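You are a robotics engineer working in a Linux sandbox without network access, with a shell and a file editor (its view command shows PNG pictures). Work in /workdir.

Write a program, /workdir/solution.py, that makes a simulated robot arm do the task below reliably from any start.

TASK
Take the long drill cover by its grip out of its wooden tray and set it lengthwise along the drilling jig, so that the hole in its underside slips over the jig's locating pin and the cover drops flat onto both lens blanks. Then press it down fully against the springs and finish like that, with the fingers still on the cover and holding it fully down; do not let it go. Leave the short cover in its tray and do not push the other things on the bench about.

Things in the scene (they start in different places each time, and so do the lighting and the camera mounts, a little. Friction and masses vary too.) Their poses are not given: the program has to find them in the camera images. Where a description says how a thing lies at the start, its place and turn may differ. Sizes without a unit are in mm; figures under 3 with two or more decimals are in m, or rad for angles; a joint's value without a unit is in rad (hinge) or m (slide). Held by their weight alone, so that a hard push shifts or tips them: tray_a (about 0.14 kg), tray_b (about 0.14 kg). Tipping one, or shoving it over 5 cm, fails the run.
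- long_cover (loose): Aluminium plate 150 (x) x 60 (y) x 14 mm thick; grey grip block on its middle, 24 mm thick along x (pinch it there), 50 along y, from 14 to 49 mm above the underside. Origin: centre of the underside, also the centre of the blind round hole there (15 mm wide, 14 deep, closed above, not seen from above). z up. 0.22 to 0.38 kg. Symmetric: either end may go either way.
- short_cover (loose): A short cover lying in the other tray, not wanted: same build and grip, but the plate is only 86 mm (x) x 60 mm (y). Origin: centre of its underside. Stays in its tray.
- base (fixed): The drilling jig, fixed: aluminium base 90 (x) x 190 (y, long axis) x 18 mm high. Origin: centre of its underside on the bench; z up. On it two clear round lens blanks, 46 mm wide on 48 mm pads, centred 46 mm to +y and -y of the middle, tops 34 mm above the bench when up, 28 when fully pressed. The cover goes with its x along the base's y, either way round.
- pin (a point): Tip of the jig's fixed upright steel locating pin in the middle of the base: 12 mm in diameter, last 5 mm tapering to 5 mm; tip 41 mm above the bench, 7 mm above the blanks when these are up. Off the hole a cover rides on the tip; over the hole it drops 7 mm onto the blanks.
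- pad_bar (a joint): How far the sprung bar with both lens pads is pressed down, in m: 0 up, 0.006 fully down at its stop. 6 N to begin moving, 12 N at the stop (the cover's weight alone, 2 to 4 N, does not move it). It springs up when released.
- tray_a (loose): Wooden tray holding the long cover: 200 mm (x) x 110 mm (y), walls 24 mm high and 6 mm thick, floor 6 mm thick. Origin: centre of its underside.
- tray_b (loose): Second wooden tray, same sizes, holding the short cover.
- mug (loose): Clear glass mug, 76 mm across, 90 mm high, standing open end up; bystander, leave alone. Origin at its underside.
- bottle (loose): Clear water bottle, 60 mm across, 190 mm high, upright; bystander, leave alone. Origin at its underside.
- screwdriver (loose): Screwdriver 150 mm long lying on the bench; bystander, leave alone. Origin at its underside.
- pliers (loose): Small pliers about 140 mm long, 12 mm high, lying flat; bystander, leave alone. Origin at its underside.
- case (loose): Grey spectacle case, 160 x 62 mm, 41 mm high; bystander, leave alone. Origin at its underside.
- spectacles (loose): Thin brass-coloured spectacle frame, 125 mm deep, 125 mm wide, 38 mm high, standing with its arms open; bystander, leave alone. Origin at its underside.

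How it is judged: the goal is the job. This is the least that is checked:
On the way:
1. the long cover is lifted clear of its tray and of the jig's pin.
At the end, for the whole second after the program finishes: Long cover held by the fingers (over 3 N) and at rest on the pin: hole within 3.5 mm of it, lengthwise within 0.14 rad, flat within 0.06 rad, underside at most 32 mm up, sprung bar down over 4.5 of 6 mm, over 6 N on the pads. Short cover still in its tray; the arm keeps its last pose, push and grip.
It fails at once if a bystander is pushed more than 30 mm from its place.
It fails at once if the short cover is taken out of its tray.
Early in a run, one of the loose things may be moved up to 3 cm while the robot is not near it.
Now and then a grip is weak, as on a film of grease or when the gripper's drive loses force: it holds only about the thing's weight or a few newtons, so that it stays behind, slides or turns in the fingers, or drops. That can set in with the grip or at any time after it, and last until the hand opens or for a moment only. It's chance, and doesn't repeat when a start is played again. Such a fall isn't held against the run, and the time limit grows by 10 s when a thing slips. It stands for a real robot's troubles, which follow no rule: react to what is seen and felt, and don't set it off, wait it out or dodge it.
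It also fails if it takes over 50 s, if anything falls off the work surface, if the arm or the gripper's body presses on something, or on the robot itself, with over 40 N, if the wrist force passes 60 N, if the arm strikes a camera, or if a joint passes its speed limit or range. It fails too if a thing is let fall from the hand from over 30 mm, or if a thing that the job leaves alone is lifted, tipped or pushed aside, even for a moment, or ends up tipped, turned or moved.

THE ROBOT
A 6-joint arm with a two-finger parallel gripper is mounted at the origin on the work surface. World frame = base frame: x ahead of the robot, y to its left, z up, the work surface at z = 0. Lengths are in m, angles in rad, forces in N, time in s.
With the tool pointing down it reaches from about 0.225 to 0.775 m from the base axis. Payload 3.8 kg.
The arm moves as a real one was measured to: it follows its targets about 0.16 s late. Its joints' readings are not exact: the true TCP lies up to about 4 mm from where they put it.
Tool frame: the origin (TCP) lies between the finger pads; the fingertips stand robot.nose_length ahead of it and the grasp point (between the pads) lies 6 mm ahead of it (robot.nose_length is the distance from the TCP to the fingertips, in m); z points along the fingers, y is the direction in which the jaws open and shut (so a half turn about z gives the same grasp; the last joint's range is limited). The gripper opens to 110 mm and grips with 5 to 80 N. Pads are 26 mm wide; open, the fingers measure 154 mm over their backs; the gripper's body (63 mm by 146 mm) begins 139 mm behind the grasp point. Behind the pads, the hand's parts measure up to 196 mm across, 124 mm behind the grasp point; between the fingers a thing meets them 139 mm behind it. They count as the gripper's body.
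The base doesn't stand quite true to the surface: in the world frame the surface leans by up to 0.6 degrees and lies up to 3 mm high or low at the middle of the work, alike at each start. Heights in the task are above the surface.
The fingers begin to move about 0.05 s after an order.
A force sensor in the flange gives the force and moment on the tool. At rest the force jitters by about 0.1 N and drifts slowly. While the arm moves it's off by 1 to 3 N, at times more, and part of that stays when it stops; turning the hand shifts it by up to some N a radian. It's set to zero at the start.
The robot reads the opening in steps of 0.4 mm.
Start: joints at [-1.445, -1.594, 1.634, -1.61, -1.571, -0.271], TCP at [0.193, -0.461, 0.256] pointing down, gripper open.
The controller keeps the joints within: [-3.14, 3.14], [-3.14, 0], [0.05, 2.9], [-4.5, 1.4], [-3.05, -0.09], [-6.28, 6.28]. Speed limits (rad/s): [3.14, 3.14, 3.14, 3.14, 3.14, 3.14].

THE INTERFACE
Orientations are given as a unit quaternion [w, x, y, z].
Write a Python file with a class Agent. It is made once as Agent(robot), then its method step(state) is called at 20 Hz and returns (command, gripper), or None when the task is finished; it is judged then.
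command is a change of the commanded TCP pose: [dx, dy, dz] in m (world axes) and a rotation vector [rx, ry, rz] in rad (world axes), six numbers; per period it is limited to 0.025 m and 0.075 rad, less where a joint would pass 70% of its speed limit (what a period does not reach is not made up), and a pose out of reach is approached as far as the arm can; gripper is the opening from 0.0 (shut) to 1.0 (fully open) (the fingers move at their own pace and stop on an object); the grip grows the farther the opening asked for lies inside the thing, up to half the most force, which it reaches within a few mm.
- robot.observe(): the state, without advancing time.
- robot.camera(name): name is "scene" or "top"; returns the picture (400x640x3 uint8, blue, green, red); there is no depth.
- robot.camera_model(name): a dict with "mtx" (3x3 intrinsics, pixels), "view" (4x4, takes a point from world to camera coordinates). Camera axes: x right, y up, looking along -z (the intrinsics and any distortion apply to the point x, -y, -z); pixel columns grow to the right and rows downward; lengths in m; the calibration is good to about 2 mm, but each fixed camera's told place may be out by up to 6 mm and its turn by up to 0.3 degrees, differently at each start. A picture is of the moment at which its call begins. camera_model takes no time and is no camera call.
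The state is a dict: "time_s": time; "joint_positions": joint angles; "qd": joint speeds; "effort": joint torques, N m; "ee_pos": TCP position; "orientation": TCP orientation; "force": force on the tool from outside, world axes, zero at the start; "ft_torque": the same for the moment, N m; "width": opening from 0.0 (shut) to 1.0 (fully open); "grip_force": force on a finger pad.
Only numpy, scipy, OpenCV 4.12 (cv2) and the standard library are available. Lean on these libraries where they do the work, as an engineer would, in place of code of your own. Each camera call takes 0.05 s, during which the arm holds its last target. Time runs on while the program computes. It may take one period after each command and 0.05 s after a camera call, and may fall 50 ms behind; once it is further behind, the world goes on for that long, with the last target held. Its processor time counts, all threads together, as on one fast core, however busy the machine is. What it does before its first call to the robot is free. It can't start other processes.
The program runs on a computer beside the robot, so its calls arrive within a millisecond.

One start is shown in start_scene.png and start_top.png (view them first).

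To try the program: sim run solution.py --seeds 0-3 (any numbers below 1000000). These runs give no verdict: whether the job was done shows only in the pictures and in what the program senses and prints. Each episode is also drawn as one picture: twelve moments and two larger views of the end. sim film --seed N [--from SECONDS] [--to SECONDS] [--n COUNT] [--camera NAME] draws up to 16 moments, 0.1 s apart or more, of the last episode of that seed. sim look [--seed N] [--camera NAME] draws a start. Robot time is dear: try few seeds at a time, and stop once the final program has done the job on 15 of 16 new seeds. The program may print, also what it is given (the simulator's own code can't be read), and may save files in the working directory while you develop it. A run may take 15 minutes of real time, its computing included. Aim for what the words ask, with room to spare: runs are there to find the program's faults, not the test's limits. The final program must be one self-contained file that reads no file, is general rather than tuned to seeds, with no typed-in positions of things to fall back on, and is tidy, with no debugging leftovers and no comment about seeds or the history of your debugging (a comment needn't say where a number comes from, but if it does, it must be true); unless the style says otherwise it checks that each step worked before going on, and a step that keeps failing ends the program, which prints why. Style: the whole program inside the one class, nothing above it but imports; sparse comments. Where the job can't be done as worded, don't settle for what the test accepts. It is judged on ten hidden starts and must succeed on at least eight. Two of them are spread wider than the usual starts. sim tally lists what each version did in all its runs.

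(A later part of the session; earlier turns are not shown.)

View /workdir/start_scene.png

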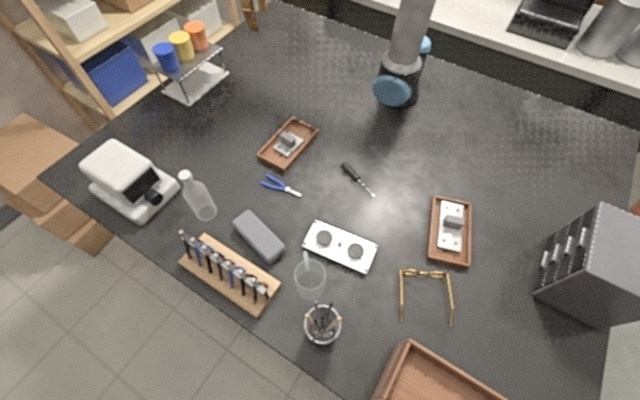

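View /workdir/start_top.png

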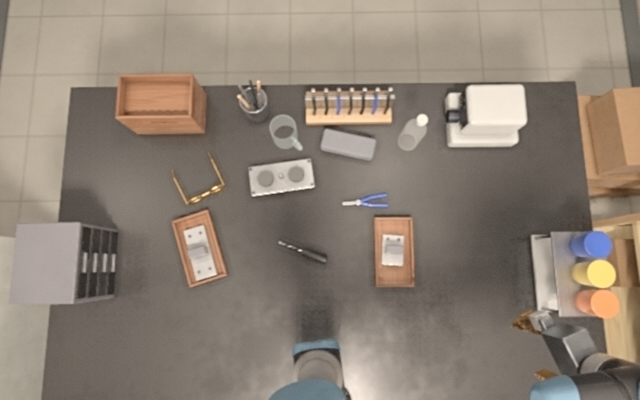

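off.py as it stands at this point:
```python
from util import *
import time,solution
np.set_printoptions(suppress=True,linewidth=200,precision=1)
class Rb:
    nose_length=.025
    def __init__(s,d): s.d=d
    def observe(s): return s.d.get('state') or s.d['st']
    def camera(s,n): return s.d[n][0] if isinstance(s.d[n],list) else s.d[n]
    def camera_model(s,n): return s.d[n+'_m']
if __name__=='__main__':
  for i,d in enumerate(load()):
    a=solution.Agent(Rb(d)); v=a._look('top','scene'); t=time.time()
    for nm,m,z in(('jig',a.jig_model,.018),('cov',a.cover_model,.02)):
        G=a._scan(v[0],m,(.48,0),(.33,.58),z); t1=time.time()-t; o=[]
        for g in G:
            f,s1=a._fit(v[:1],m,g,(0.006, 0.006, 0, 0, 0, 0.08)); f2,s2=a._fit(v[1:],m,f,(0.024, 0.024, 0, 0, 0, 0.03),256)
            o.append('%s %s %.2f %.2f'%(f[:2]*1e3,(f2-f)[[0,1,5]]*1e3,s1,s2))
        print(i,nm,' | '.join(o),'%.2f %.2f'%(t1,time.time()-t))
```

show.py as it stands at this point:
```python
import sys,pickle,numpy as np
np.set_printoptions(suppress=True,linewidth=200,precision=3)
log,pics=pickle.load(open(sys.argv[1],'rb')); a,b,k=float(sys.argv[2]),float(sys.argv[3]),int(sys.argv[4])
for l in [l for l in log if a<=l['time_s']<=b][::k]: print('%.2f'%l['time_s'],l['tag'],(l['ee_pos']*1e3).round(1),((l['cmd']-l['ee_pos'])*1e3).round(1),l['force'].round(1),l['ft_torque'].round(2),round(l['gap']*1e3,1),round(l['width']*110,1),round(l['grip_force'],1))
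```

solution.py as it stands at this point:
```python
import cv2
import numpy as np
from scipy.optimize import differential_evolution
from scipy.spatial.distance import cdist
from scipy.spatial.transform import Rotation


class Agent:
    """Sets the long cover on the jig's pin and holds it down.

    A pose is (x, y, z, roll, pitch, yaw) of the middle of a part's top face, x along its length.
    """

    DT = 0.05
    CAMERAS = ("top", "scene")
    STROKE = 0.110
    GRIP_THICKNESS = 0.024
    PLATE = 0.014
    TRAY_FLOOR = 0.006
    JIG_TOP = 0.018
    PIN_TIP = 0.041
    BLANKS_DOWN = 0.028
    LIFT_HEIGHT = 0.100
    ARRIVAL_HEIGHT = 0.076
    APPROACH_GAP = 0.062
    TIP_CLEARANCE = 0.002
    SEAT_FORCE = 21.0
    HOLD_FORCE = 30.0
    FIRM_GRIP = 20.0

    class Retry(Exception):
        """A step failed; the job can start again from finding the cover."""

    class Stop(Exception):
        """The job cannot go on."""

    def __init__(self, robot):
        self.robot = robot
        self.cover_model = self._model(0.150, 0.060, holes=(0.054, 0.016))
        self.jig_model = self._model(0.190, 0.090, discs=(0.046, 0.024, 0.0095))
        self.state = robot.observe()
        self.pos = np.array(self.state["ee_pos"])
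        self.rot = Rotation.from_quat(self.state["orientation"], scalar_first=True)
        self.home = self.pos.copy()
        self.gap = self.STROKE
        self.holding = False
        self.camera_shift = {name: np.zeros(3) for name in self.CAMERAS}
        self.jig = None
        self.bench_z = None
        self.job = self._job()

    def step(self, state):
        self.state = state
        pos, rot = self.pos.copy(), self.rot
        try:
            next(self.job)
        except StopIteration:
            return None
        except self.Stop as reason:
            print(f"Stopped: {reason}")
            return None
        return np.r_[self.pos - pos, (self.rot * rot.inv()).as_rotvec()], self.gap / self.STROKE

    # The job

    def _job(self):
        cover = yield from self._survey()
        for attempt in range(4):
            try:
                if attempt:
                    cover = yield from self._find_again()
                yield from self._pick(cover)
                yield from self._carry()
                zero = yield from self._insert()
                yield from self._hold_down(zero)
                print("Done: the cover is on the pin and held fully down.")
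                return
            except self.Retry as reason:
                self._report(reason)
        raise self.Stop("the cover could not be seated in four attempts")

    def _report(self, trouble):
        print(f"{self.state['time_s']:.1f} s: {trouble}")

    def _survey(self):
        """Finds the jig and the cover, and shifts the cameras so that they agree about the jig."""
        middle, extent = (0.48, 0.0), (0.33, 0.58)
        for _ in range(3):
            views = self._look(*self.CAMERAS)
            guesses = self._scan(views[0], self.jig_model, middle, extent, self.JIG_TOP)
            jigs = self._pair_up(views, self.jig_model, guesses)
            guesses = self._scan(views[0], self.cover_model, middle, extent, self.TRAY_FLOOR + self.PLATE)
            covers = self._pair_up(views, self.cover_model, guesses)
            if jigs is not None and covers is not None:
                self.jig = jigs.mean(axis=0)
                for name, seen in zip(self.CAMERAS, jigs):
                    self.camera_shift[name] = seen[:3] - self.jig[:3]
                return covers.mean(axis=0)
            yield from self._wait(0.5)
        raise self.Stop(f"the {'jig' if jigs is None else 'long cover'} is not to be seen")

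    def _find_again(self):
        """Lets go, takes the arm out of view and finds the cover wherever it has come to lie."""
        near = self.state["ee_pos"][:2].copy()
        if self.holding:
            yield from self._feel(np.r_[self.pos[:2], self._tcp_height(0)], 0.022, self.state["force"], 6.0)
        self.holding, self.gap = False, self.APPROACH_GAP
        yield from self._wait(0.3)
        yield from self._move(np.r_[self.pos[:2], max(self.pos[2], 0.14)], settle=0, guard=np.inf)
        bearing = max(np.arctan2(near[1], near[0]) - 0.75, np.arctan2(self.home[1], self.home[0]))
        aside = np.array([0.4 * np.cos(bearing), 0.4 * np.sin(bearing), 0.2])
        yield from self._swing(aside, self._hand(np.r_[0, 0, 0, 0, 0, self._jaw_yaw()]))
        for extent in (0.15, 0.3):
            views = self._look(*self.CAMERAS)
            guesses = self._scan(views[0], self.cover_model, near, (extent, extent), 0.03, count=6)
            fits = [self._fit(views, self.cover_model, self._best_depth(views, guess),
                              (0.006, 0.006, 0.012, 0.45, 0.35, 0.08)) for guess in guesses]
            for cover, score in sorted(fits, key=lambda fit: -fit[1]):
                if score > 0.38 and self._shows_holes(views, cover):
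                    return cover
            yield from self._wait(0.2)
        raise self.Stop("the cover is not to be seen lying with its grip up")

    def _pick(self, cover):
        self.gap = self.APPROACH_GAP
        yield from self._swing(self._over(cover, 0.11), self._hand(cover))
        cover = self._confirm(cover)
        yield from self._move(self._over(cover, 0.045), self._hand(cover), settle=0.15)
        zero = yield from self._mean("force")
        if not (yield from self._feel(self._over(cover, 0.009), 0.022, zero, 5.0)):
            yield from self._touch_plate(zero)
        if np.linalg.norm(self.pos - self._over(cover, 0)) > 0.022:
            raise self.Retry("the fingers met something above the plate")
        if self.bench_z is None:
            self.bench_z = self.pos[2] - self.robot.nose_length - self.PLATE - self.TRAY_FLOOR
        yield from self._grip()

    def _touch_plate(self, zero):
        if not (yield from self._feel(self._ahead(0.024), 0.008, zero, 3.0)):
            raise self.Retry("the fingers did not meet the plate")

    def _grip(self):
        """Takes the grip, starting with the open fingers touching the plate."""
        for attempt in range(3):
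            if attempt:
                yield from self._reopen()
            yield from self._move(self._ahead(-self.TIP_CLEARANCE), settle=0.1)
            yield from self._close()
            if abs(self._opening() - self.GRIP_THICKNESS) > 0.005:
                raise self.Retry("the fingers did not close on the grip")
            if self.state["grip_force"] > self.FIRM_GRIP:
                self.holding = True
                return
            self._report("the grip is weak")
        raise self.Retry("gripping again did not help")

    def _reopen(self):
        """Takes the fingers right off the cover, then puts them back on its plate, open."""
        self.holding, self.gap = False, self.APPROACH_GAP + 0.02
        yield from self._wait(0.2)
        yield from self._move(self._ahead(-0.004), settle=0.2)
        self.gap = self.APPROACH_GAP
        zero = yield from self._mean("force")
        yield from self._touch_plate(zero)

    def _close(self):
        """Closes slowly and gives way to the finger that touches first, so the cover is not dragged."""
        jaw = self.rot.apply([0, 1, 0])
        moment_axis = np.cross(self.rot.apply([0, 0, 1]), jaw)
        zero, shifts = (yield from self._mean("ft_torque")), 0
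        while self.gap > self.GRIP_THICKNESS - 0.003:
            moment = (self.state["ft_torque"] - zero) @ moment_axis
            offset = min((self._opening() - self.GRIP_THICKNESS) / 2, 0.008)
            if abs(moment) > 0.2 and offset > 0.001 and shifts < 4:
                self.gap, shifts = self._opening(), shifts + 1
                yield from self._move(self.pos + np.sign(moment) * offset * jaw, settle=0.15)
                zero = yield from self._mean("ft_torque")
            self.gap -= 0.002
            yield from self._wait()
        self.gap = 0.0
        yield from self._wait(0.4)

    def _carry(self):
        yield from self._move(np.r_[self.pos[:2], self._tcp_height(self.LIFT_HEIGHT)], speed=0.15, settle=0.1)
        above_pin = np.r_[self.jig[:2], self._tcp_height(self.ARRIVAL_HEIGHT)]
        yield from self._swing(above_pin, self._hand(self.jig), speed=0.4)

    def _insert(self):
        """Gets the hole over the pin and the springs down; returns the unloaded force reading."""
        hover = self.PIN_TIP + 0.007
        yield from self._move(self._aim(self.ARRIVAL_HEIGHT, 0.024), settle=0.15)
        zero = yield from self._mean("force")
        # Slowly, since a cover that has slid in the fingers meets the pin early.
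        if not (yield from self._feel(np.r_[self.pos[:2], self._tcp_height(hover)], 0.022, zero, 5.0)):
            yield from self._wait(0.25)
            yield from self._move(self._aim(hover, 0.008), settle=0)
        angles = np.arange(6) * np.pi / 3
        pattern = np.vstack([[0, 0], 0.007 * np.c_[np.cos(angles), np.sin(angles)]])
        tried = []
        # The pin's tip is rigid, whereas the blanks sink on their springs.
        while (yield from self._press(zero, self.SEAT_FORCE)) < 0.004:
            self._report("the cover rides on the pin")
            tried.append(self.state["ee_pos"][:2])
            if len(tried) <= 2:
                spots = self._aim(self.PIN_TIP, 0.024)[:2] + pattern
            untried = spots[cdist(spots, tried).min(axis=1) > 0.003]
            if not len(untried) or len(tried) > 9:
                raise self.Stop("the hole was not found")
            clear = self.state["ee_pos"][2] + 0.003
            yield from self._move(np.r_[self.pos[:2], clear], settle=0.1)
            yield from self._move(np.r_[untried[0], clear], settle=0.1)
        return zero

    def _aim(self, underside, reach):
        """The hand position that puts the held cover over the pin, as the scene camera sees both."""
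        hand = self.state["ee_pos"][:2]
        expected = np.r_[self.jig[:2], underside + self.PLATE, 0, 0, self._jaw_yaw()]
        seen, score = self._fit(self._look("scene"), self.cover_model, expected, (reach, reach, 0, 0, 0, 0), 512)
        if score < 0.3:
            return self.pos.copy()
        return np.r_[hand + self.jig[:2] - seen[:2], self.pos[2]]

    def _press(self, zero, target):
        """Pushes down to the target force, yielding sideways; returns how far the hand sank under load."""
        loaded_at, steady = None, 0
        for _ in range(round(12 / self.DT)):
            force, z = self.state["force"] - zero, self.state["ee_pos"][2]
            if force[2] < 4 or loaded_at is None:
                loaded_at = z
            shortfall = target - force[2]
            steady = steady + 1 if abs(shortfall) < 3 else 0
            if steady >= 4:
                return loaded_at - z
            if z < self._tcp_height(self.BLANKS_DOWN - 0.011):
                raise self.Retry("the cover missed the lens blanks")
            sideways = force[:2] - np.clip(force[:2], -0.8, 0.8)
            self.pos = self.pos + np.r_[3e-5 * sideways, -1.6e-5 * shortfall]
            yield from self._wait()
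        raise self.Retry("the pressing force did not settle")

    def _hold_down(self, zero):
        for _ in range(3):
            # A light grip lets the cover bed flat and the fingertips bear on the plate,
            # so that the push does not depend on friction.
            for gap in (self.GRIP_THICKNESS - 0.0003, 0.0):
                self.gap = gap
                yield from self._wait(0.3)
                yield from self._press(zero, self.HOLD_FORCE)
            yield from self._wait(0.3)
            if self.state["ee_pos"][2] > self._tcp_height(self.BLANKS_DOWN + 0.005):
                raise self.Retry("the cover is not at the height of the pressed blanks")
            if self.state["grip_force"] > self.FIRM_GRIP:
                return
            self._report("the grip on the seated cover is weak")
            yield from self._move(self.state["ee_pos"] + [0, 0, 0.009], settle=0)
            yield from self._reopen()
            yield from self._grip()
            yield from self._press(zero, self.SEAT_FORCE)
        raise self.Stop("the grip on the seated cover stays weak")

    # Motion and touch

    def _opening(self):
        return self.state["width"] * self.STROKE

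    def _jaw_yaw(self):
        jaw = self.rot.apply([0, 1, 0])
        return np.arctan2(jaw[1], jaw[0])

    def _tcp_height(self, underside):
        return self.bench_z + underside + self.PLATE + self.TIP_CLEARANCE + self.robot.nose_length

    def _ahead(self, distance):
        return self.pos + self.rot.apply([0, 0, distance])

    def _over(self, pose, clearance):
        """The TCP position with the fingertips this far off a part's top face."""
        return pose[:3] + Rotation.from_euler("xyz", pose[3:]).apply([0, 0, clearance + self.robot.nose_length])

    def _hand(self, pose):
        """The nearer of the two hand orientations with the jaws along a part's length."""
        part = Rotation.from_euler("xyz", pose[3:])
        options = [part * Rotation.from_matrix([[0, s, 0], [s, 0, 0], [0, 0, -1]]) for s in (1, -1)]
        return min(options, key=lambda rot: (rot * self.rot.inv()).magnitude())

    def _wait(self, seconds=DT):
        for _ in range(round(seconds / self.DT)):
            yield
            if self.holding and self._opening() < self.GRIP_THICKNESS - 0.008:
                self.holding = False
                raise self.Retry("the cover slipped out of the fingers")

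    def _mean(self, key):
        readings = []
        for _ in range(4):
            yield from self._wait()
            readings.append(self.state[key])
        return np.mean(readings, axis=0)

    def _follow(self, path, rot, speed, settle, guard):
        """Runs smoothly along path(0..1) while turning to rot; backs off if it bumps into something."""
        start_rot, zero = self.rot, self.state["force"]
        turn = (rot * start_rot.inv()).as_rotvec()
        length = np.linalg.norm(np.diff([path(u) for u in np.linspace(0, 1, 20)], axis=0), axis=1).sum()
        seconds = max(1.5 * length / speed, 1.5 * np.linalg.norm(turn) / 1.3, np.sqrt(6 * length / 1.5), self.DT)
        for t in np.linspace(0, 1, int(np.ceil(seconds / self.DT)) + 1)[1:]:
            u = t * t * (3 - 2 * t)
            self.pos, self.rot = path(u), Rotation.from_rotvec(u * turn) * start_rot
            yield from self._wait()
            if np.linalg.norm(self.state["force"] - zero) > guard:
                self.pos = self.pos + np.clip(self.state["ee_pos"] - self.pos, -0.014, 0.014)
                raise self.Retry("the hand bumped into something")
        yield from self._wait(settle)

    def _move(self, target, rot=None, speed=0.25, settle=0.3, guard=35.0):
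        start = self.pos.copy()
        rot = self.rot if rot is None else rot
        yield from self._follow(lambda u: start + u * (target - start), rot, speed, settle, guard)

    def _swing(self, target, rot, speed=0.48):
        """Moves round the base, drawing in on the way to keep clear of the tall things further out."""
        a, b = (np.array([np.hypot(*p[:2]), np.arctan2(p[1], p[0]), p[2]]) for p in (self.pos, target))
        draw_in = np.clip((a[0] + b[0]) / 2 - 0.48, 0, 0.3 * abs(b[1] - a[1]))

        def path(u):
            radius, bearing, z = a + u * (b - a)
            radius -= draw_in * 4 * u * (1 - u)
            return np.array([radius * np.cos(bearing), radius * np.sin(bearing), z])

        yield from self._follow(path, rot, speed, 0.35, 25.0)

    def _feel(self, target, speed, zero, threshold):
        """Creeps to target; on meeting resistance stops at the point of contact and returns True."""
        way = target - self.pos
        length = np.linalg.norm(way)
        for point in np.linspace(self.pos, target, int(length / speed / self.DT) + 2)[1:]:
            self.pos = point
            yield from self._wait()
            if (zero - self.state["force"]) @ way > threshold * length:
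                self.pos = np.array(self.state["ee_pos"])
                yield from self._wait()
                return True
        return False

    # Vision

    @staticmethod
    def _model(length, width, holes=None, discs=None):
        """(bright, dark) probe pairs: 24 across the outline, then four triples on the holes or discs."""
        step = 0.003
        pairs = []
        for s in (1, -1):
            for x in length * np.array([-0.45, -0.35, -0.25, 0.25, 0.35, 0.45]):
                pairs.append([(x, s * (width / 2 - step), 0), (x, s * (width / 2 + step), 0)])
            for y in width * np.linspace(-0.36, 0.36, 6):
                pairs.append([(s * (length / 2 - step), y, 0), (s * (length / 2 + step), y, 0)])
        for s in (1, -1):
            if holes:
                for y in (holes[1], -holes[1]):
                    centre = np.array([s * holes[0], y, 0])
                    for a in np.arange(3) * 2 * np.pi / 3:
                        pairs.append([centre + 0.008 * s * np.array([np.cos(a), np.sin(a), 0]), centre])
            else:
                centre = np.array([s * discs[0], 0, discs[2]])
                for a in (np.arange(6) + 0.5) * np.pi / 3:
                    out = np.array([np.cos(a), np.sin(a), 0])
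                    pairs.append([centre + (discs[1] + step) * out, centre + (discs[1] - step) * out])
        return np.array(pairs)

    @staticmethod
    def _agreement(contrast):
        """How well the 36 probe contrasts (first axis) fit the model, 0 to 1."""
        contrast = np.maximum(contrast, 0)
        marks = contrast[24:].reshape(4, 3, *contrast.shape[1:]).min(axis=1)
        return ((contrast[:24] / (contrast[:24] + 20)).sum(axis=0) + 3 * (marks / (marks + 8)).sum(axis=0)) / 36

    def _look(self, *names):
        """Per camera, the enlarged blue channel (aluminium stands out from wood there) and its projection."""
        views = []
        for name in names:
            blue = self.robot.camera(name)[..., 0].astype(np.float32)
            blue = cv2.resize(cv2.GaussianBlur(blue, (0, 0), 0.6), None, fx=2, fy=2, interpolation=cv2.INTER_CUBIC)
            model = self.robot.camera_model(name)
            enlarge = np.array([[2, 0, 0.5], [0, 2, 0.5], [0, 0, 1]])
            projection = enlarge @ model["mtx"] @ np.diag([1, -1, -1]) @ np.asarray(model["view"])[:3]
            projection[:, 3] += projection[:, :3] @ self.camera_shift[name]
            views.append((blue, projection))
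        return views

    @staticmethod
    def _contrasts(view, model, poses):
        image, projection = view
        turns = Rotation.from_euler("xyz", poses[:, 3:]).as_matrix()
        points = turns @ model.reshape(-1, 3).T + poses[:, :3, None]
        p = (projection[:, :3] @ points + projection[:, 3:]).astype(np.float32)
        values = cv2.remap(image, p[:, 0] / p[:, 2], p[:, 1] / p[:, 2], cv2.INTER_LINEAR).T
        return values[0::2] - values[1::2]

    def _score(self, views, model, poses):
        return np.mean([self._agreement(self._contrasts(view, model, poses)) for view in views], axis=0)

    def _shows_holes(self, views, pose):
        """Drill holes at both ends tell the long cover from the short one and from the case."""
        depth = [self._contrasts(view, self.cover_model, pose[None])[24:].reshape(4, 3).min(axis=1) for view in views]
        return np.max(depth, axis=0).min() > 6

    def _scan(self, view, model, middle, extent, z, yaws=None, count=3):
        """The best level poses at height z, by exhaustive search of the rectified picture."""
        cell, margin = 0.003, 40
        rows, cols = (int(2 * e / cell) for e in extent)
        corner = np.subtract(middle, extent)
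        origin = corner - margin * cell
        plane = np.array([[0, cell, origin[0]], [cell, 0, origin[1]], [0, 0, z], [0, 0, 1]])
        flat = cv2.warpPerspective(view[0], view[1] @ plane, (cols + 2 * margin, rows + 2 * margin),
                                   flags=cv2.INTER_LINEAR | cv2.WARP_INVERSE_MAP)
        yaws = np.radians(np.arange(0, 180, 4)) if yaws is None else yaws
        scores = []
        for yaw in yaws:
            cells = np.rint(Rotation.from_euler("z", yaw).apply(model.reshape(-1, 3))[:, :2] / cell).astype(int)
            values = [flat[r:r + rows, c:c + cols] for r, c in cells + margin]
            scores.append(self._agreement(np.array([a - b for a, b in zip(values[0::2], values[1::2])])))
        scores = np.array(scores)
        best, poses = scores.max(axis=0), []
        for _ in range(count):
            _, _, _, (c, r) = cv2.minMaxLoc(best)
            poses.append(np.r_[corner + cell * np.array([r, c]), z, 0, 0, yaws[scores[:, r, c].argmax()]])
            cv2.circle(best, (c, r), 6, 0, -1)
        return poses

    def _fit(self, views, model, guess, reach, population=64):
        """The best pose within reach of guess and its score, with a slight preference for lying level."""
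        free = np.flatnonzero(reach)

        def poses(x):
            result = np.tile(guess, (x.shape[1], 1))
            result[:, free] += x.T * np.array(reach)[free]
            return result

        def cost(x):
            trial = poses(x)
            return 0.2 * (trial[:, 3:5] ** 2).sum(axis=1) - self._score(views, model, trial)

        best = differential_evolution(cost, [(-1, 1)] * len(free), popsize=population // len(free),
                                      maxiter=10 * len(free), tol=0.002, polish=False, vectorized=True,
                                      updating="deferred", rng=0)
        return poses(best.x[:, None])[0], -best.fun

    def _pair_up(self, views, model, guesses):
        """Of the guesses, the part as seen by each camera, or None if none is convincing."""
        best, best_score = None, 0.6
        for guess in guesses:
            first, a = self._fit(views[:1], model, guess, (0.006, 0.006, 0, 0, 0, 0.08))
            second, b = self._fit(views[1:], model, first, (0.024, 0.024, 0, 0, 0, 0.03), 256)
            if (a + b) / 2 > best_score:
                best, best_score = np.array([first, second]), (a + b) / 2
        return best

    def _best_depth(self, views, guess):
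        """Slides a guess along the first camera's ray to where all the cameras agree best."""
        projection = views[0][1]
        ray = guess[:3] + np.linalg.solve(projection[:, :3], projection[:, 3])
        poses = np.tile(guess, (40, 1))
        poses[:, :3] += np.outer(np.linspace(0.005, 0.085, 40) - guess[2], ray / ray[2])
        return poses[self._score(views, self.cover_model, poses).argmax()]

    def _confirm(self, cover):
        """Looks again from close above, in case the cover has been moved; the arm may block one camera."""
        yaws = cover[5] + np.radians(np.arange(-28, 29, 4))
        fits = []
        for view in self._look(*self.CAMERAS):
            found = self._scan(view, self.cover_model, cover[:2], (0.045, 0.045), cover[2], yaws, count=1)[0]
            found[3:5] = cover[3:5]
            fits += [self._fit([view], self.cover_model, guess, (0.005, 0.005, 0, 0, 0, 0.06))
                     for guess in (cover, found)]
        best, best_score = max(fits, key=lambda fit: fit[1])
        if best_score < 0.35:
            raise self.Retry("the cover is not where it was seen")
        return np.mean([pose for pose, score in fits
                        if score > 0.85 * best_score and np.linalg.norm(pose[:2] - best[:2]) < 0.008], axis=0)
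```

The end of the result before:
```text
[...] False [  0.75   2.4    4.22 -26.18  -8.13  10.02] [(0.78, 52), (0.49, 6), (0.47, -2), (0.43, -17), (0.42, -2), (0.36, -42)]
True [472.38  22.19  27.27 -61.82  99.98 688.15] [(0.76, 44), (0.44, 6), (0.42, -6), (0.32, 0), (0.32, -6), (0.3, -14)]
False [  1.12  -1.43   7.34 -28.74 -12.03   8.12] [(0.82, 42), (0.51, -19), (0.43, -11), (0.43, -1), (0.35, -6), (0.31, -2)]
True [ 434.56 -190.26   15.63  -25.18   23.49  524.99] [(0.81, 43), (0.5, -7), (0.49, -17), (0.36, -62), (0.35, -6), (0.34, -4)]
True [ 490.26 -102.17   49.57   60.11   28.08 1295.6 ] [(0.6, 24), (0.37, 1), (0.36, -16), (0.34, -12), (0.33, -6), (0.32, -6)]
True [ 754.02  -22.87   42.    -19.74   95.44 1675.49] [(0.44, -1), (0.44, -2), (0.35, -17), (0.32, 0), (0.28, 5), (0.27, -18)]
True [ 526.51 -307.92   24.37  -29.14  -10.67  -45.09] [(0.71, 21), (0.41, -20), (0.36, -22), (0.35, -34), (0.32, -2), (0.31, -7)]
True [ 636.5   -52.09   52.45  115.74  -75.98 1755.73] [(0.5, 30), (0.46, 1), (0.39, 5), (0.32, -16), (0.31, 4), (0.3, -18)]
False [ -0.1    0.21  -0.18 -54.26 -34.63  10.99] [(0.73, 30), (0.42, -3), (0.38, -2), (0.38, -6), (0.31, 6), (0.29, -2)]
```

```bash
cd /workdir; python3 - <<'E'
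s=open('solution.py').read()
def rep(a,b,n=1):
    global s
    assert s.count(a)==n,a
    s=s.replace(a,b)
rep("if score > 0.38 and self._shows_holes(views, cover):","if score > 0.38 and self._shows_holes(views, cover) and not self._is_scenery(cover, score):")
rep("min() > 6\n",'''min() > 10

    def _is_scenery(self, pose, score):
        """Whether a match away from the cover's first place was there before the cover was touched."""
        views, first_pose = self.first_look
        return (np.linalg.norm(pose[:2] - first_pose[:2]) > 0.08
                and self._score(views, self.cover_model, pose[None])[0] > 0.8 * score)
''')
rep("        self.jig = None\n","        self.jig = None\n        self.first_look = None\n")
rep("                return covers.mean(axis=0)\n","                self.first_look = self._look(*self.CAMERAS), covers.mean(axis=0)\n                return self.first_look[1]\n")
open('solution.py','w').write(s)
E
python3 mkdev.py; sim run dev.py --seeds 100-107 | grep -v -e drawn -e printed
```

```text
seed 100: ran (23.87 s, 1.77 s of it while the program computed)
  peaks (forces smoothed over 0.04 s; joint_speed as a share of its limit): {'wrist_N': 26.16, 'joint_speed': 0.56}
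    5.0 confirm [457.5, 338.4, 20.0, 0.0, 0.0, 236.3] [-0.4, -1.5, 33.7]
    11.1 closed shift [0.0, 0.0, 0.0] bench -0.0016 39.9
    14.0 aim [495.5, -57.5] d [3.0, 1.9] 0.6116
    16.2 aim [494.9, -57.8] d [-0.6, -0.4] 0.5714
    20.7 press travel 0.0067 [494.8, -57.6] dz -0.001 [-3.7, 1.9, 20.6] grip 39.9 w 21.9
    21.8 press travel 0.0023 [494.7, -57.6] dz -0.0038 [-3.8, 1.6, 28.8] grip 12.8 w 23.7
    22.3 press travel -0.0 [494.6, -57.6] dz -0.0037 [-1.7, 1.2, 28.6] grip 44.8 w 22.2
    Done: the cover is on the pin and held fully down.
    /workdir/data/r_1799215356709836926.pkl
seed 101: ran (22.01 s, 1.61 s of it while the program computed)
  peaks (forces smoothed over 0.04 s; joint_speed as a share of its limit): {'wrist_N': 26.37, 'joint_speed': 0.6}
    3.1 confirm [427.6, -395.5, 20.0, 0.0, 0.0, 3028.4] [-0.5, -0.1, -0.9]
    9.3 closed shift [0.0, 0.0, 0.0] bench -0.0027 40.0
    12.3 aim [518.2, -6.4] d [-0.5, -1.9] 0.5533
    14.5 aim [518.6, -6.5] d [0.4, -0.1] 0.5331
    18.8 press travel 0.0066 [518.6, -7.0] dz 0.0002 [-3.9, 0.9, 20.6] grip 40.0 w 21.9
    20.0 press travel 0.0022 [518.4, -7.0] dz -0.0025 [-3.6, 1.5, 28.1] grip 13.1 w 23.7
    20.4 press travel -0.0 [518.4, -7.0] dz -0.0025 [-1.6, 1.2, 27.8] grip 45.9 w 22.2
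    Done: the cover is on the pin and held fully down.
    /workdir/data/r_1799215355525943221.pkl
seed 102: ran (26.42 s, 1.72 s of it while the program computed)
  peaks (forces smoothed over 0.04 s; joint_speed as a share of its limit): {'wrist_N': 26.06, 'joint_speed': 0.24}
    3.2 confirm [429.0, -294.0, 20.0, 0.0, 0.0, 453.7] [-0.3, 0.9, -3.1]
    9.5 closed shift [0.0, 0.0, 0.0] bench -0.0028 13.8
    9.5 s: the grip is weak
    13.1 closed shift [0.0, 0.0, 0.0] bench -0.0028 40.0
    16.0 aim [503.4, 81.8] d [-4.1, -3.7] 0.6886
    18.2 aim [503.5, 82.3] d [0.1, 0.5] 0.6299
    22.5 press travel 0.0067 [503.1, 82.2] dz 0.0001 [-3.5, 0.4, 20.7] grip 40.0 w 21.9
    24.4 press travel 0.0039 [503.0, 82.1] dz -0.0042 [-1.4, 0.2, 27.9] grip 12.6 w 23.7
    24.8 press travel 0.0 [503.0, 82.1] dz -0.0042 [-1.3, 0.1, 29.3] grip 47.0 w 21.9
    Done: the cover is on the pin and held fully down.
    /workdir/data/r_1799215359630339317.pkl
seed 103: ran (7.41 s, 4.31 s of it while the program computed)
  peaks (forces smoothed over 0.04 s; joint_speed as a share of its limit): {'wrist_N': 0.03, 'joint_speed': 0.0}
    Stopped: the long cover is not to be seen
    /workdir/data/r_1799215339185485532.pkl
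seed 104: ran (23.92 s, 1.62 s of it while the program computed)
  peaks (forces smoothed over 0.04 s; joint_speed as a share of its limit): {'wrist_N': 25.22, 'joint_speed': 0.43}
    4.7 confirm [511.8, 298.8, 20.0, 0.0, 0.0, 2806.9] [0.5, 0.4, -2.2]
    10.8 closed shift [0.0, 0.0, 0.0] bench -0.0015 40.0
    13.9 aim [550.1, -96.8] d [4.7, -5.2] 0.4452
    16.2 aim [550.7, -96.7] d [0.6, 0.0] 0.4459
    20.7 press travel 0.0066 [550.3, -96.8] dz -0.001 [-3.1, 1.5, 20.1] grip 40.0 w 21.9
    21.9 press travel 0.0021 [550.3, -96.8] dz -0.0036 [-2.8, 1.5, 27.7] grip 12.0 w 23.7
    22.3 press travel 0.0 [550.2, -96.8] dz -0.0036 [-1.6, 1.1, 27.9] grip 45.1 w 22.2
    Done: the cover is on the pin and held fully down.
    /workdir/data/r_1799215372460544756.pkl
seed 105: ran (22.84 s, 1.54 s of it while the program computed)
  peaks (forces smoothed over 0.04 s; joint_speed as a share of its limit): {'wrist_N': 25.9, 'joint_speed': 0.34}
    3.2 confirm [530.3, -355.4, 20.0, 0.0, 0.0, 159.8] [-0.2, 0.1, -4.2]
    9.9 closed shift [-2.5, -0.4, 0.0] bench -0.0023 40.0
    13.0 aim [469.6, 25.1] d [-2.4, -3.2] 0.6287
    15.2 aim [469.3, 25.2] d [-0.3, 0.0] 0.6175
    19.7 press travel 0.0068 [468.0, 24.9] dz -0.0006 [-4.2, 0.8, 21.0] grip 40.0 w 21.9
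    20.8 press travel 0.0021 [467.8, 24.8] dz -0.0031 [-4.5, 1.4, 28.6] grip 12.7 w 23.7
    21.2 press travel 0.0 [467.7, 24.8] dz -0.0031 [-2.0, 1.4, 28.3] grip 45.4 w 22.2
    Done: the cover is on the pin and held fully down.
    /workdir/data/r_1799215386960532113.pkl
seed 106: ran (32.95 s, 1.65 s of it while the program computed)
  peaks (forces smoothed over 0.04 s; joint_speed as a share of its limit): {'wrist_N': 24.23, 'joint_speed': 0.52}
    4.5 confirm [505.6, 220.1, 20.0, 0.0, 0.0, 119.6] [-0.2, 0.1, -6.8]
    10.6 closed shift [0.0, 0.0, 0.0] bench -0.0018 40.0
    13.7 aim [592.0, -39.2] d [-0.1, 1.4] 0.6891
    15.9 aim [593.6, -40.7] d [1.6, -1.5] 0.6099
    20.4 press travel 0.0067 [593.2, -40.6] dz -0.0004 [-3.1, 1.3, 19.7] grip 40.0 w 21.9
    21.6 press travel 0.002 [593.2, -40.6] dz -0.0029 [-3.1, 1.5, 27.5] grip 12.0 w 23.7
    23.1 press travel 0.0018 [593.4, -40.5] dz -0.0053 [-0.3, 1.1, 27.8] grip 12.4 w 24.0
    23.4 s: the grip on the seated cover is weak
    26.9 closed shift [0.0, 0.0, 0.0] bench -0.0018 40.0
    29.1 press travel 0.0064 [593.5, -40.6] dz -0.001 [-2.9, 1.2, 19.5] grip 40.0 w 21.9
    30.9 press travel 0.0031 [593.7, -40.5] dz -0.0046 [-1.7, 1.0, 27.9] grip 11.5 w 23.7
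    31.4 press travel 0.0 [593.6, -40.5] dz -0.0047 [-1.3, 1.3, 28.1] grip 46.2 w 21.9
    Done: the cover is on the pin and held fully down.
    /workdir/data/r_1799215406523377883.pkl
seed 107: ran (23.61 s, 1.56 s of it while the program computed)
  peaks (forces smoothed over 0.04 s; joint_speed as a share of its limit): {'wrist_N': 25.19, 'joint_speed': 0.26}
    3.0 confirm [404.6, -354.7, 20.0, 0.0, 0.0, 289.5] [0.4, 0.1, 2.1]
    9.2 closed shift [0.0, 0.0, 0.0] bench -0.003 40.0
    12.6 aim [605.5, 112.6] d [-1.5, 2.8] 0.654
    14.8 aim [604.6, 114.4] d [-0.8, 1.9] 0.5398
    20.3 press travel 0.01 [605.7, 112.7] dz -0.0019 [-1.2, -0.3, 18.7] grip 44.9 w 21.9
    21.6 press travel 0.001 [605.8, 112.7] dz -0.003 [-1.7, -0.2, 27.7] grip 11.9 w 23.7
    22.0 press travel -0.0 [605.8, 112.8] dz -0.0031 [-1.7, 0.2, 28.4] grip 48.0 w 21.9
    Done: the cover is on the pin and held fully down.
    /workdir/data/r_1799215398342787933.pkl
8 run
```

```bash
cd /workdir; cat > off6.py <<'E'
from off import *
import sys
np.set_printoptions(precision=2)
log,pics=pickle.load(open(sys.argv[1],'rb'))
mk=lambda ps:{**{p[0]:p[1] for p in ps},**{p[0]+'_m':p[2] for p in ps},'st':ps[0][3]}
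d=mk(pics[:2]); a=solution.Agent(Rb(d)); v=a._look('top','scene')
cv2.imwrite('pics/x.png',np.vstack([rect(d[n],d[n+'_m'],.02,.85,.6,1500,800,.0008) for n in('top','scene')]))
for k in(0,1):
  for g in a._scan(v[k],a.cover_model,(.48,0),(.33,.58),.02,count=5):
    f,s1=a._fit([v[k]],a.cover_model,g,(0.006, 0.006, 0, 0, 0, 0.08)); f2,s2=a._fit([v[1-k]],a.cover_model,f,(0.024, 0.024, 0, 0, 0, 0.03),256); print(k,f*1e3,(f2-f)*1e3,s1,s2)
E
python3 off6.py data/r_1799215339185485532.pkl; python3 show.py data/r_1799215398342787933.pkl 15 20.4 4
```

View /workdir/pics/x.png

```text
0 [364.87 367.33  20.     0.     0.   117.84] [  1.12 -13.51   0.     0.     0.   -29.76] 0.8191056251525879 0.3673396110534668
0 [ 372.29 -320.42   20.      0.      0.    166.73] [  2.08 -17.41   0.     0.     0.   -22.65] 0.48518213629722595 0.36022520065307617
0 [389.57 370.98  20.     0.     0.   146.51] [-23.89 -14.06   0.     0.     0.   -24.55] 0.4474143385887146 0.36104074120521545
0 [368.02 352.42  20.     0.     0.   426.32] [  2.53 -16.89   0.     0.     0.   -29.79] 0.47457659244537354 0.30690452456474304
0 [ 372.17 -340.49   20.      0.      0.    154.47] [  1.58   2.99   0.     0.     0.   -26.67] 0.4095153212547302 0.36062875390052795
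1 [795.9  -47.33  20.     0.     0.   214.32] [ 5.72 20.68  0.    0.    0.   -1.93] 0.42367249727249146 0.2817612290382385
1 [ 792.17    2.7    20.      0.      0.   3092.11] [  6.15 -17.26   0.     0.     0.   -17.08] 0.40283405780792236 0.26403918862342834
1 [ 372.6  -342.96   20.      0.      0.    -56.62] [-2.33 13.71  0.    0.    0.   29.98] 0.399095356464386 0.46060582995414734
1 [ 795.32  -73.27   20.      0.      0.   2880.16] [-3.78 -0.25  0.    0.    0.   13.74] 0.38798239827156067 0.217176154255867
1 [ 795.59 -178.98   20.      0.      0.    155.86] [-4.89  6.17  0.    0.    0.    0.63] 0.3849562704563141 0.31532275676727295
15.01 _insert [605.2 112.7  85.7] [-0.6  1.7 -0.1] [ 1.8  3.6 -2.5] [-0.09 -0.03  0.06] 0.0 21.9 40.0
15.21 _insert [604.6 114.2  85.2] [ 0.1  0.2 -0.9] [ 2.   3.4 -2.5] [-0.02 -0.    0.04] 0.0 21.9 40.0
15.41 _insert [604.5 114.4  84. ] [ 0.2  0.  -1.1] [ 1.6  3.1 -2.5] [-0.05  0.01  0.06] 0.0 21.9 40.0
15.61 _insert [604.5 114.4  82.7] [ 0.2  0.  -1.1] [ 1.4  2.9 -2.7] [-0.05  0.01  0.06] 0.0 21.9 40.0
15.81 _insert [604.5 114.5  81.3] [ 0.2 -0.  -1.1] [ 1.5  3.1 -2.4] [-0.03 -0.01  0.05] 0.0 21.9 40.0
16.01 _insert [604.4 114.4  80. ] [ 0.2 -0.  -1. ] [ 1.4  3.1 -2.2] [-0.03 -0.03  0.07] 0.0 21.9 40.0
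16.21 _insert [604.5 114.4  78.7] [ 0.2  0.  -1. ] [ 1.6  2.9 -2.7] [-0.03 -0.01  0.05] 0.0 21.9 40.0
16.41 _insert [604.6 114.3  77.4] [ 0.1  0.1 -1.1] [ 1.6  1.7 -0.8] [-0.48 -0.15  0.06] 0.0 21.9 40.0
16.61 _insert [604.8 114.   76.4] [-0.1  0.3 -1.2] [2.  0.7 0.4] [-1.04 -0.32  0.07] 0.0 21.9 40.0
16.81 _insert [605.  113.6  75.4] [-0.3  0.4 -1.3] [ 2.3 -1.   2.1] [-1.56 -0.4   0.07] 0.0 21.9 40.0
17.01 _insert [604.9 113.2  74.1] [-0.1  0.3 -1.2] [ 3.2 -1.4  0.3] [-1.64 -0.59  0.08] 0.0 21.9 40.0
17.21 _insert [605.2 112.9  73.2] [-0.3  0.3 -1.3] [ 1.3 -0.7  4. ] [-1.33 -0.05  0.09] 0.0 21.9 40.0
17.41 _insert [605.3 112.8  72.3] [-0.3  0.2 -1.3] [1.1 1.1 5. ] [-0.81  0.06  0.09] 0.0 21.9 40.0
17.61 _insert [605.2 112.8  71.5] [-0.3  0.2 -1.3] [0.9 1.5 5.8] [-0.56  0.14  0.06] 0.0 21.9 40.0
17.81 _insert [605.3 112.7  70.7] [-0.3  0.2 -1.3] [0.1 1.7 6.1] [-0.47  0.24  0.07] 0.0 21.9 40.0
18.01 _insert [605.3 112.7  70. ] [-0.4  0.1 -1.4] [0.9 2.1 6. ] [-0.38  0.06  0.07] 0.0 21.9 40.0
18.21 _insert [605.3 112.7  69.2] [-0.4  0.2 -1.4] [1.3 2.  5.6] [-0.34 -0.01  0.05] 0.0 21.9 40.0
18.41 _insert [605.4 112.7  68.5] [-0.5  0.1 -1.4] [0.8 2.1 6.8] [-0.33  0.08  0.06] 0.0 21.9 40.4
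18.61 _insert [605.4 112.7  67.7] [-0.5  0.1 -1.4] [0.8 2.4 7. ] [-0.32  0.15  0.07] 0.0 21.9 40.7
18.81 _insert [605.4 112.7  67.1] [-0.5  0.1 -1.4] [0.9 2.  8.3] [-0.29  0.19  0.04] 0.0 21.9 41.0
19.01 _insert [605.4 112.7  66.4] [-0.5  0.1 -1.4] [0.7 2.  8.9] [-0.27  0.27  0.03] 0.0 21.9 41.3
19.21 _insert [605.5 112.7  65.8] [-0.6  0.1 -1.4] [0.7 1.7 9.1] [-0.23  0.3   0.02] 0.0 21.9 41.6
19.41 _insert [605.5 112.7  65.3] [-0.6  0.1 -1.4] [0.4 2.3 9.6] [-0.18  0.33  0.02] 0.0 21.9 41.8
19.61 _insert [605.5 112.7  64.8] [-0.6  0.  -1.5] [-0.1  2.4 11.6] [-0.15  0.45  0.04] 0.0 21.9 42.7
19.81 _insert [605.6 112.7  64.5] [-0.8  0.1 -1.5] [-0.4  2.5 13.1] [-0.12  0.55  0.05] 0.0 21.9 43.6
20.01 _insert [605.7 112.7  64.3] [-0.9  0.1 -1.6] [-0.3  2.6 14.6] [-0.09  0.53  0.06] 0.0 21.9 44.2
20.21 _insert [605.7 112.8  64.1] [-1.   0.  -1.6] [-0.4  2.4 16.1] [-0.07  0.51  0.05] 0.0 21.9 44.7
```

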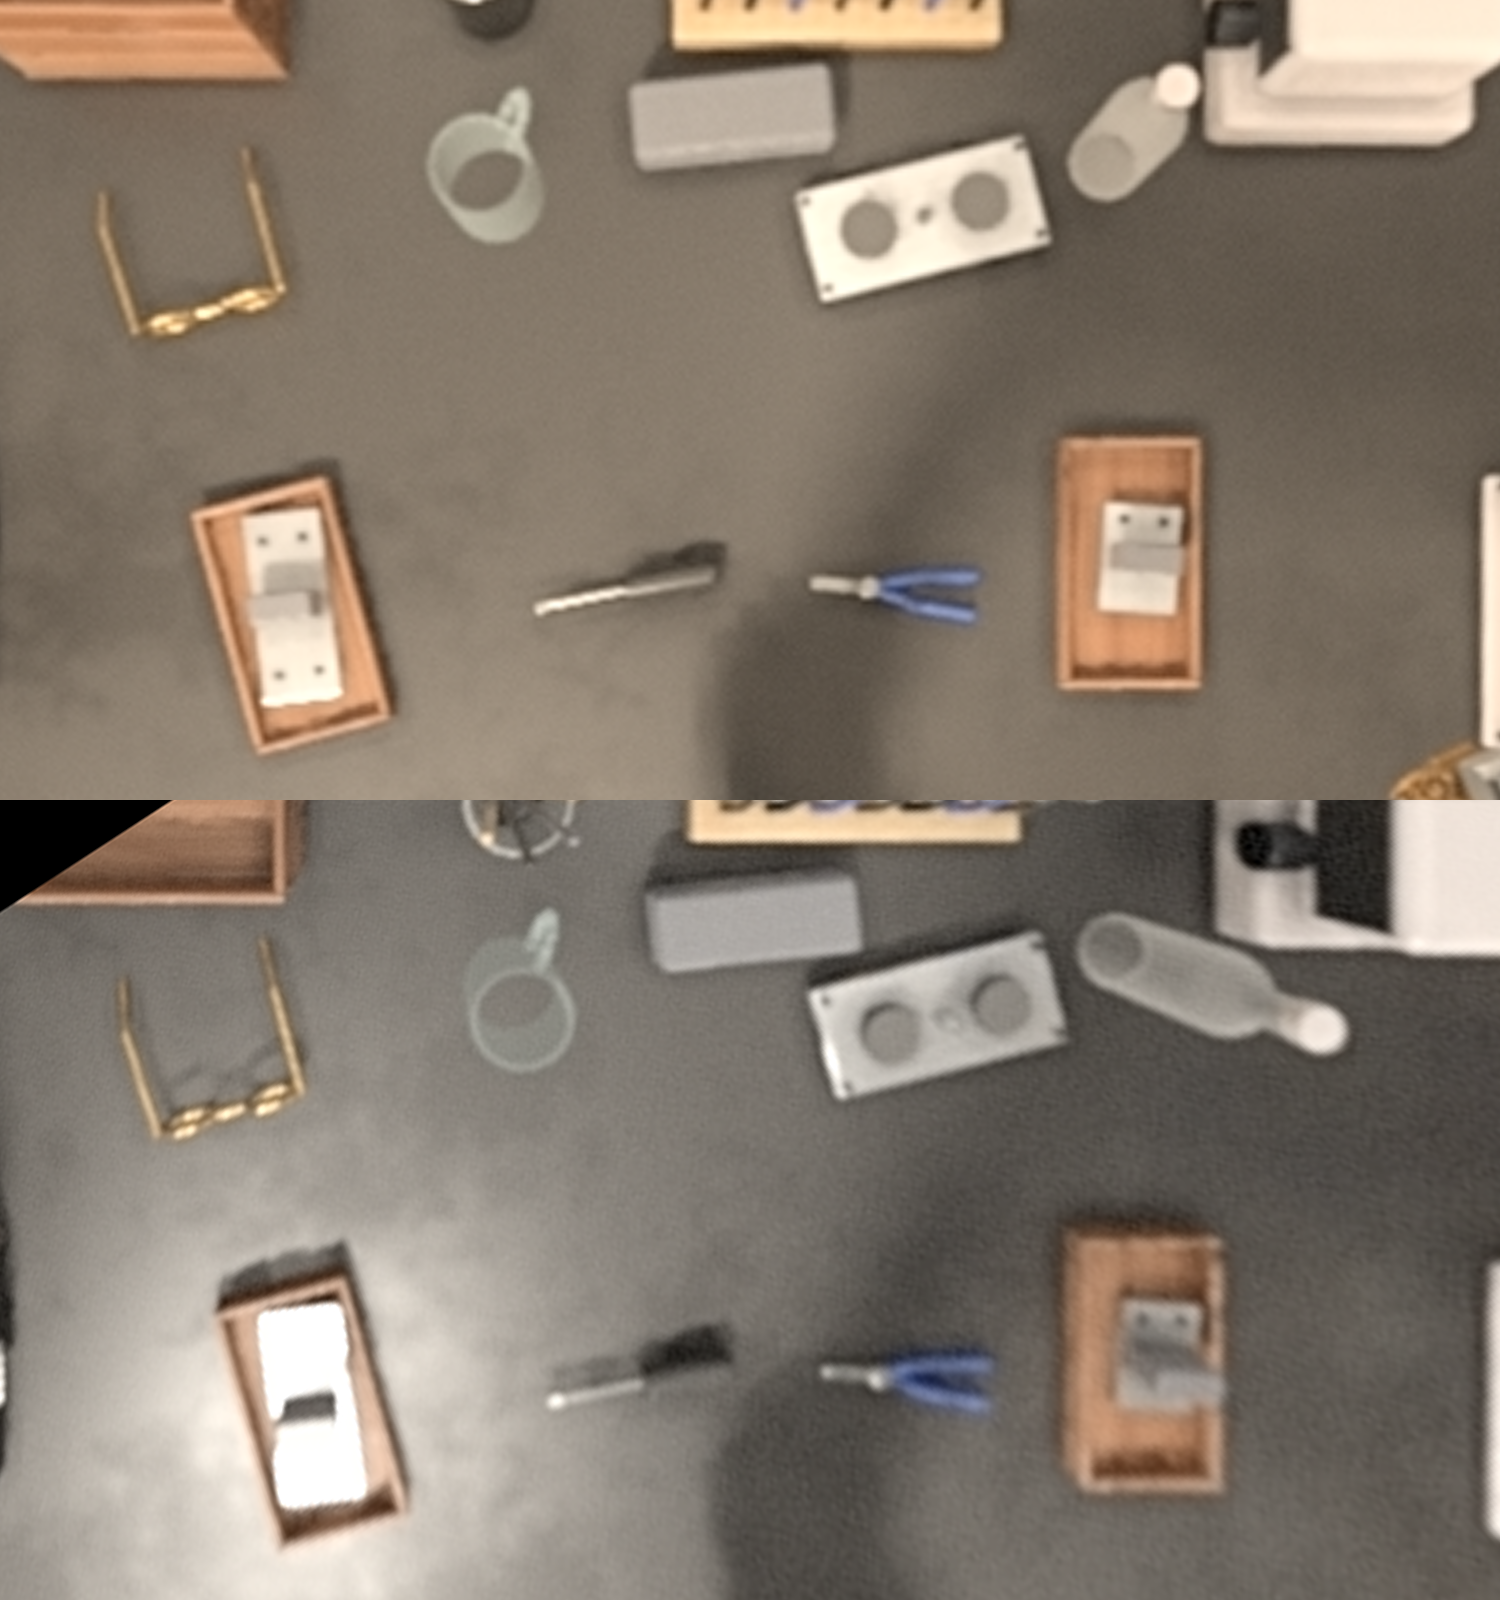

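```bash
cd /workdir; python3 - <<'E'
s=open('solution.py').read()
def rep(a,b,n=1):
    global s
    assert s.count(a)==n,a
    s=s.replace(a,b)
def between(a,b,new):
    global s
    i=s.index(a); j=s.index(b,i) if b else len(s); s=s[:i]+new+s[j:]
rep('''            blue = self.robot.camera(name)[..., 0].astype(np.float32)
''','''            blue = self.robot.camera(name)[..., 0].astype(np.float32)
            # Glare makes a surface bloom past its edges and over its holes, so shrink it back.
            glare = cv2.dilate(cv2.erode(blue, np.ones((2, 2))), np.ones((5, 5))) > 250
            blue = np.where(glare, cv2.erode(blue, np.ones((3, 3))), blue)
''')
rep("cv2.dilate(cv2.erode(blue, np.ones((2, 2))), np.ones((5, 5))) > 250","cv2.dilate(cv2.erode(blue, np.ones((3, 3))), np.ones((7, 7))) > 250")
between("        middle, extent = (0.48","            if jigs is not None",'''        for _ in range(3):
            views = self._look(*self.CAMERAS)
            jigs = self._locate(views, self.jig_model, self.JIG_TOP)
            covers = self._locate(views, self.cover_model, self.TRAY_FLOOR + self.PLATE)
''')
between("    def _pair_up(","    def _best_depth(",'''    def _locate(self, views, model, z):
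        """Searches the arm's working area for a level part; its pose in each camera, or None."""
        best, best_score = None, 0.5
        for lead, other in ((0, 1), (1, 0)):
            for guess in self._scan(views[lead], model, (0.48, 0.0), (0.33, 0.58), z):
                poses = np.zeros((2, 6))
                poses[lead], a = self._fit([views[lead]], model, guess, (0.006, 0.006, 0, 0, 0, 0.08))
                poses[other], b = self._fit([views[other]], model, poses[lead], (0.024, 0.024, 0, 0, 0, 0.03), 256)
                if (a + b) / 2 > best_score:
                    best, best_score = poses, (a + b) / 2
            if best_score > 0.66:
                break
        return best

''')
open('solution.py','w').write(s)
E
cat > off7.py <<'E'
from off import *
from scipy.spatial.transform import Rotation as R
np.set_printoptions(precision=1)
mk=lambda ps:{**{p[0]:p[1] for p in ps},**{p[0]+'_m':p[2] for p in ps},'st':ps[0][3]}
tiles=[]
for f in sorted(glob.glob('data/r_*')):
    log,pics=pickle.load(open(f,'rb'))
    rb=Rb(mk(pics[:2])); a=solution.Agent(rb)
    try: next(a._survey())
    except StopIteration as e: c=e.value
    v=a.first_look[0]; sc=[round(float(a._fit([w],m,p,(.006,.006,0,0,0,.03))[1]),2) for m,p in((a.jig_model,a.jig),(a.cover_model,c)) for w in v]
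    o=[]; ins=[p for p in pics if p[4]=='_insert'][-2:]
    for p in ins:
        rb.d=mk([p]); st=p[3]; a.state=st; a.pos=st['ee_pos']; a.rot=R.from_quat(st['orientation'],scalar_first=True); u=a.pos[2]-.0385
        r=a._aim(u,.024); s_=a._fit(a._look('scene'),a.cover_model,np.r_[a.jig[:2],u+.014,0,0,a._jaw_yaw()],(.024,.024,0,0,0,0),512)[1]
        o.append(((r-log[-1]['ee_pos'])[:2]*1e3,round(float(s_),2)))
        if s_<.52: tiles.append(rect(p[1],p[2],u+.014,a.jig[0]+.11,a.jig[1]+.14,400,320,.0007))
    print(f[-10:],sc,*o)
while len(tiles)%4: tiles.append(tiles[0]*0)
cv2.imwrite('pics/x.png',np.vstack([np.hstack(tiles[i:i+4]) for i in range(0,len(tiles),4)]))
E
OMP_NUM_THREADS=1 python3 off7.py
```

View /workdir/pics/x.png

```text
890892.pkl [0.84, 0.78, 0.85, 0.73] (array([0.3, 0.7]), 0.58)
762268.pkl [0.76, 0.8, 0.83, 0.67] (array([0.4, 0.4]), 0.54)
198784.pkl [0.81, 0.78, 0.84, 0.7] (array([1. , 0.4]), 0.68)
282041.pkl [0.78, 0.84, 0.81, 0.8] (array([0.3, 0.3]), 0.67) (array([0.4, 0.3]), 0.6)
311545.pkl [0.8, 0.84, 0.82, 0.7] (array([0.9, 0.4]), 0.61) (array([1. , 0.7]), 0.56)
766444.pkl [0.81, 0.76, 0.83, 0.65] (array([0.1, 1.8]), 0.69) (array([1.5, 1.4]), 0.59)
761013.pkl [0.8, 0.8, 0.79, 0.78] (array([ 1.1, -0.5]), 0.68) (array([0.9, 0.4]), 0.63)
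888193.pkl [0.81, 0.8, 0.83, 0.68] (array([0.2, 2.4]), 0.65) (array([1.1, 0.4]), 0.56)
068686.pkl [0.82, 0.8, 0.83, 0.82] (array([ 0.9, -0.7]), 0.68) (array([0.1, 2.7]), 0.54)
357853.pkl [0.79, 0.76, 0.8, 0.83] (array([1.2, 1.3]), 0.68) (array([1.7, 0.2]), 0.61)
270884.pkl [0.84, 0.75, 0.84, 0.72] (array([0.7, 0.8]), 0.68) (array([0.3, 0.8]), 0.53)
522014.pkl [0.78, 0.73, 0.83, 0.82] (array([ 3.4, -0. ]), 0.47) (array([-1.3,  0.6]), 0.37)
625403.pkl [0.81, 0.76, 0.85, 0.82] (array([0.3, 1. ]), 0.63) (array([ 0.2, -0.2]), 0.57)
311452.pkl [0.85, 0.81, 0.84, 0.71] (array([ 1.4, -1.4]), 0.7) (array([2., 0.]), 0.62)
233698.pkl [0.79, 0.64, 0.82, 0.83] (array([-0.1,  1.1]), 0.57) (array([-0.1, -0.6]), 0.5)
569349.pkl [0.78, 0.8, 0.81, 0.6] (array([393.1, 229.1]), 0.63)
492196.pkl [0.83, 0.72, 0.85, 0.69] (array([1.4, 0.9]), 0.64) (array([1.7, 0.6]), 0.56)
825636.pkl [0.78, 0.82, 0.8, 0.71] (array([-1.2,  0. ]), 0.66) (array([-0.9,  0.3]), 0.62)
132568.pkl [0.8, 0.81, 0.8, 0.67] (array([1.3, 0.8]), 0.66) (array([1.3, 0.9]), 0.66)
485532.pkl [0.84, 0.77, 0.82, 0.55]
943221.pkl [0.82, 0.8, 0.79, 0.51] (array([ 1.3, -0.1]), 0.59) (array([0.7, 0.1]), 0.55)
836926.pkl [0.82, 0.75, 0.83, 0.57] (array([ 0.4, -0.3]), 0.61) (array([-0.3, -0.7]), 0.57)
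339317.pkl [0.84, 0.79, 0.82, 0.67] (array([ 0.9, -0.2]), 0.69) (array([0.7, 0.1]), 0.63)
544756.pkl [0.84, 0.77, 0.82, 0.83] (array([0.8, 0.6]), 0.48) (array([0.9, 0.4]), 0.46)
532113.pkl [0.83, 0.75, 0.81, 0.68] (array([1.9, 0.2]), 0.63) (array([1.5, 0.3]), 0.62)
787933.pkl [0.81, 0.82, 0.82, 0.68] (array([ 0.2, -1.2]), 0.66) (array([-0.7,  0.7]), 0.54)
377883.pkl [0.82, 0.81, 0.82, 0.81] (array([-1.6,  0.7]), 0.69) (array([ 0.1, -0.7]), 0.61)
```

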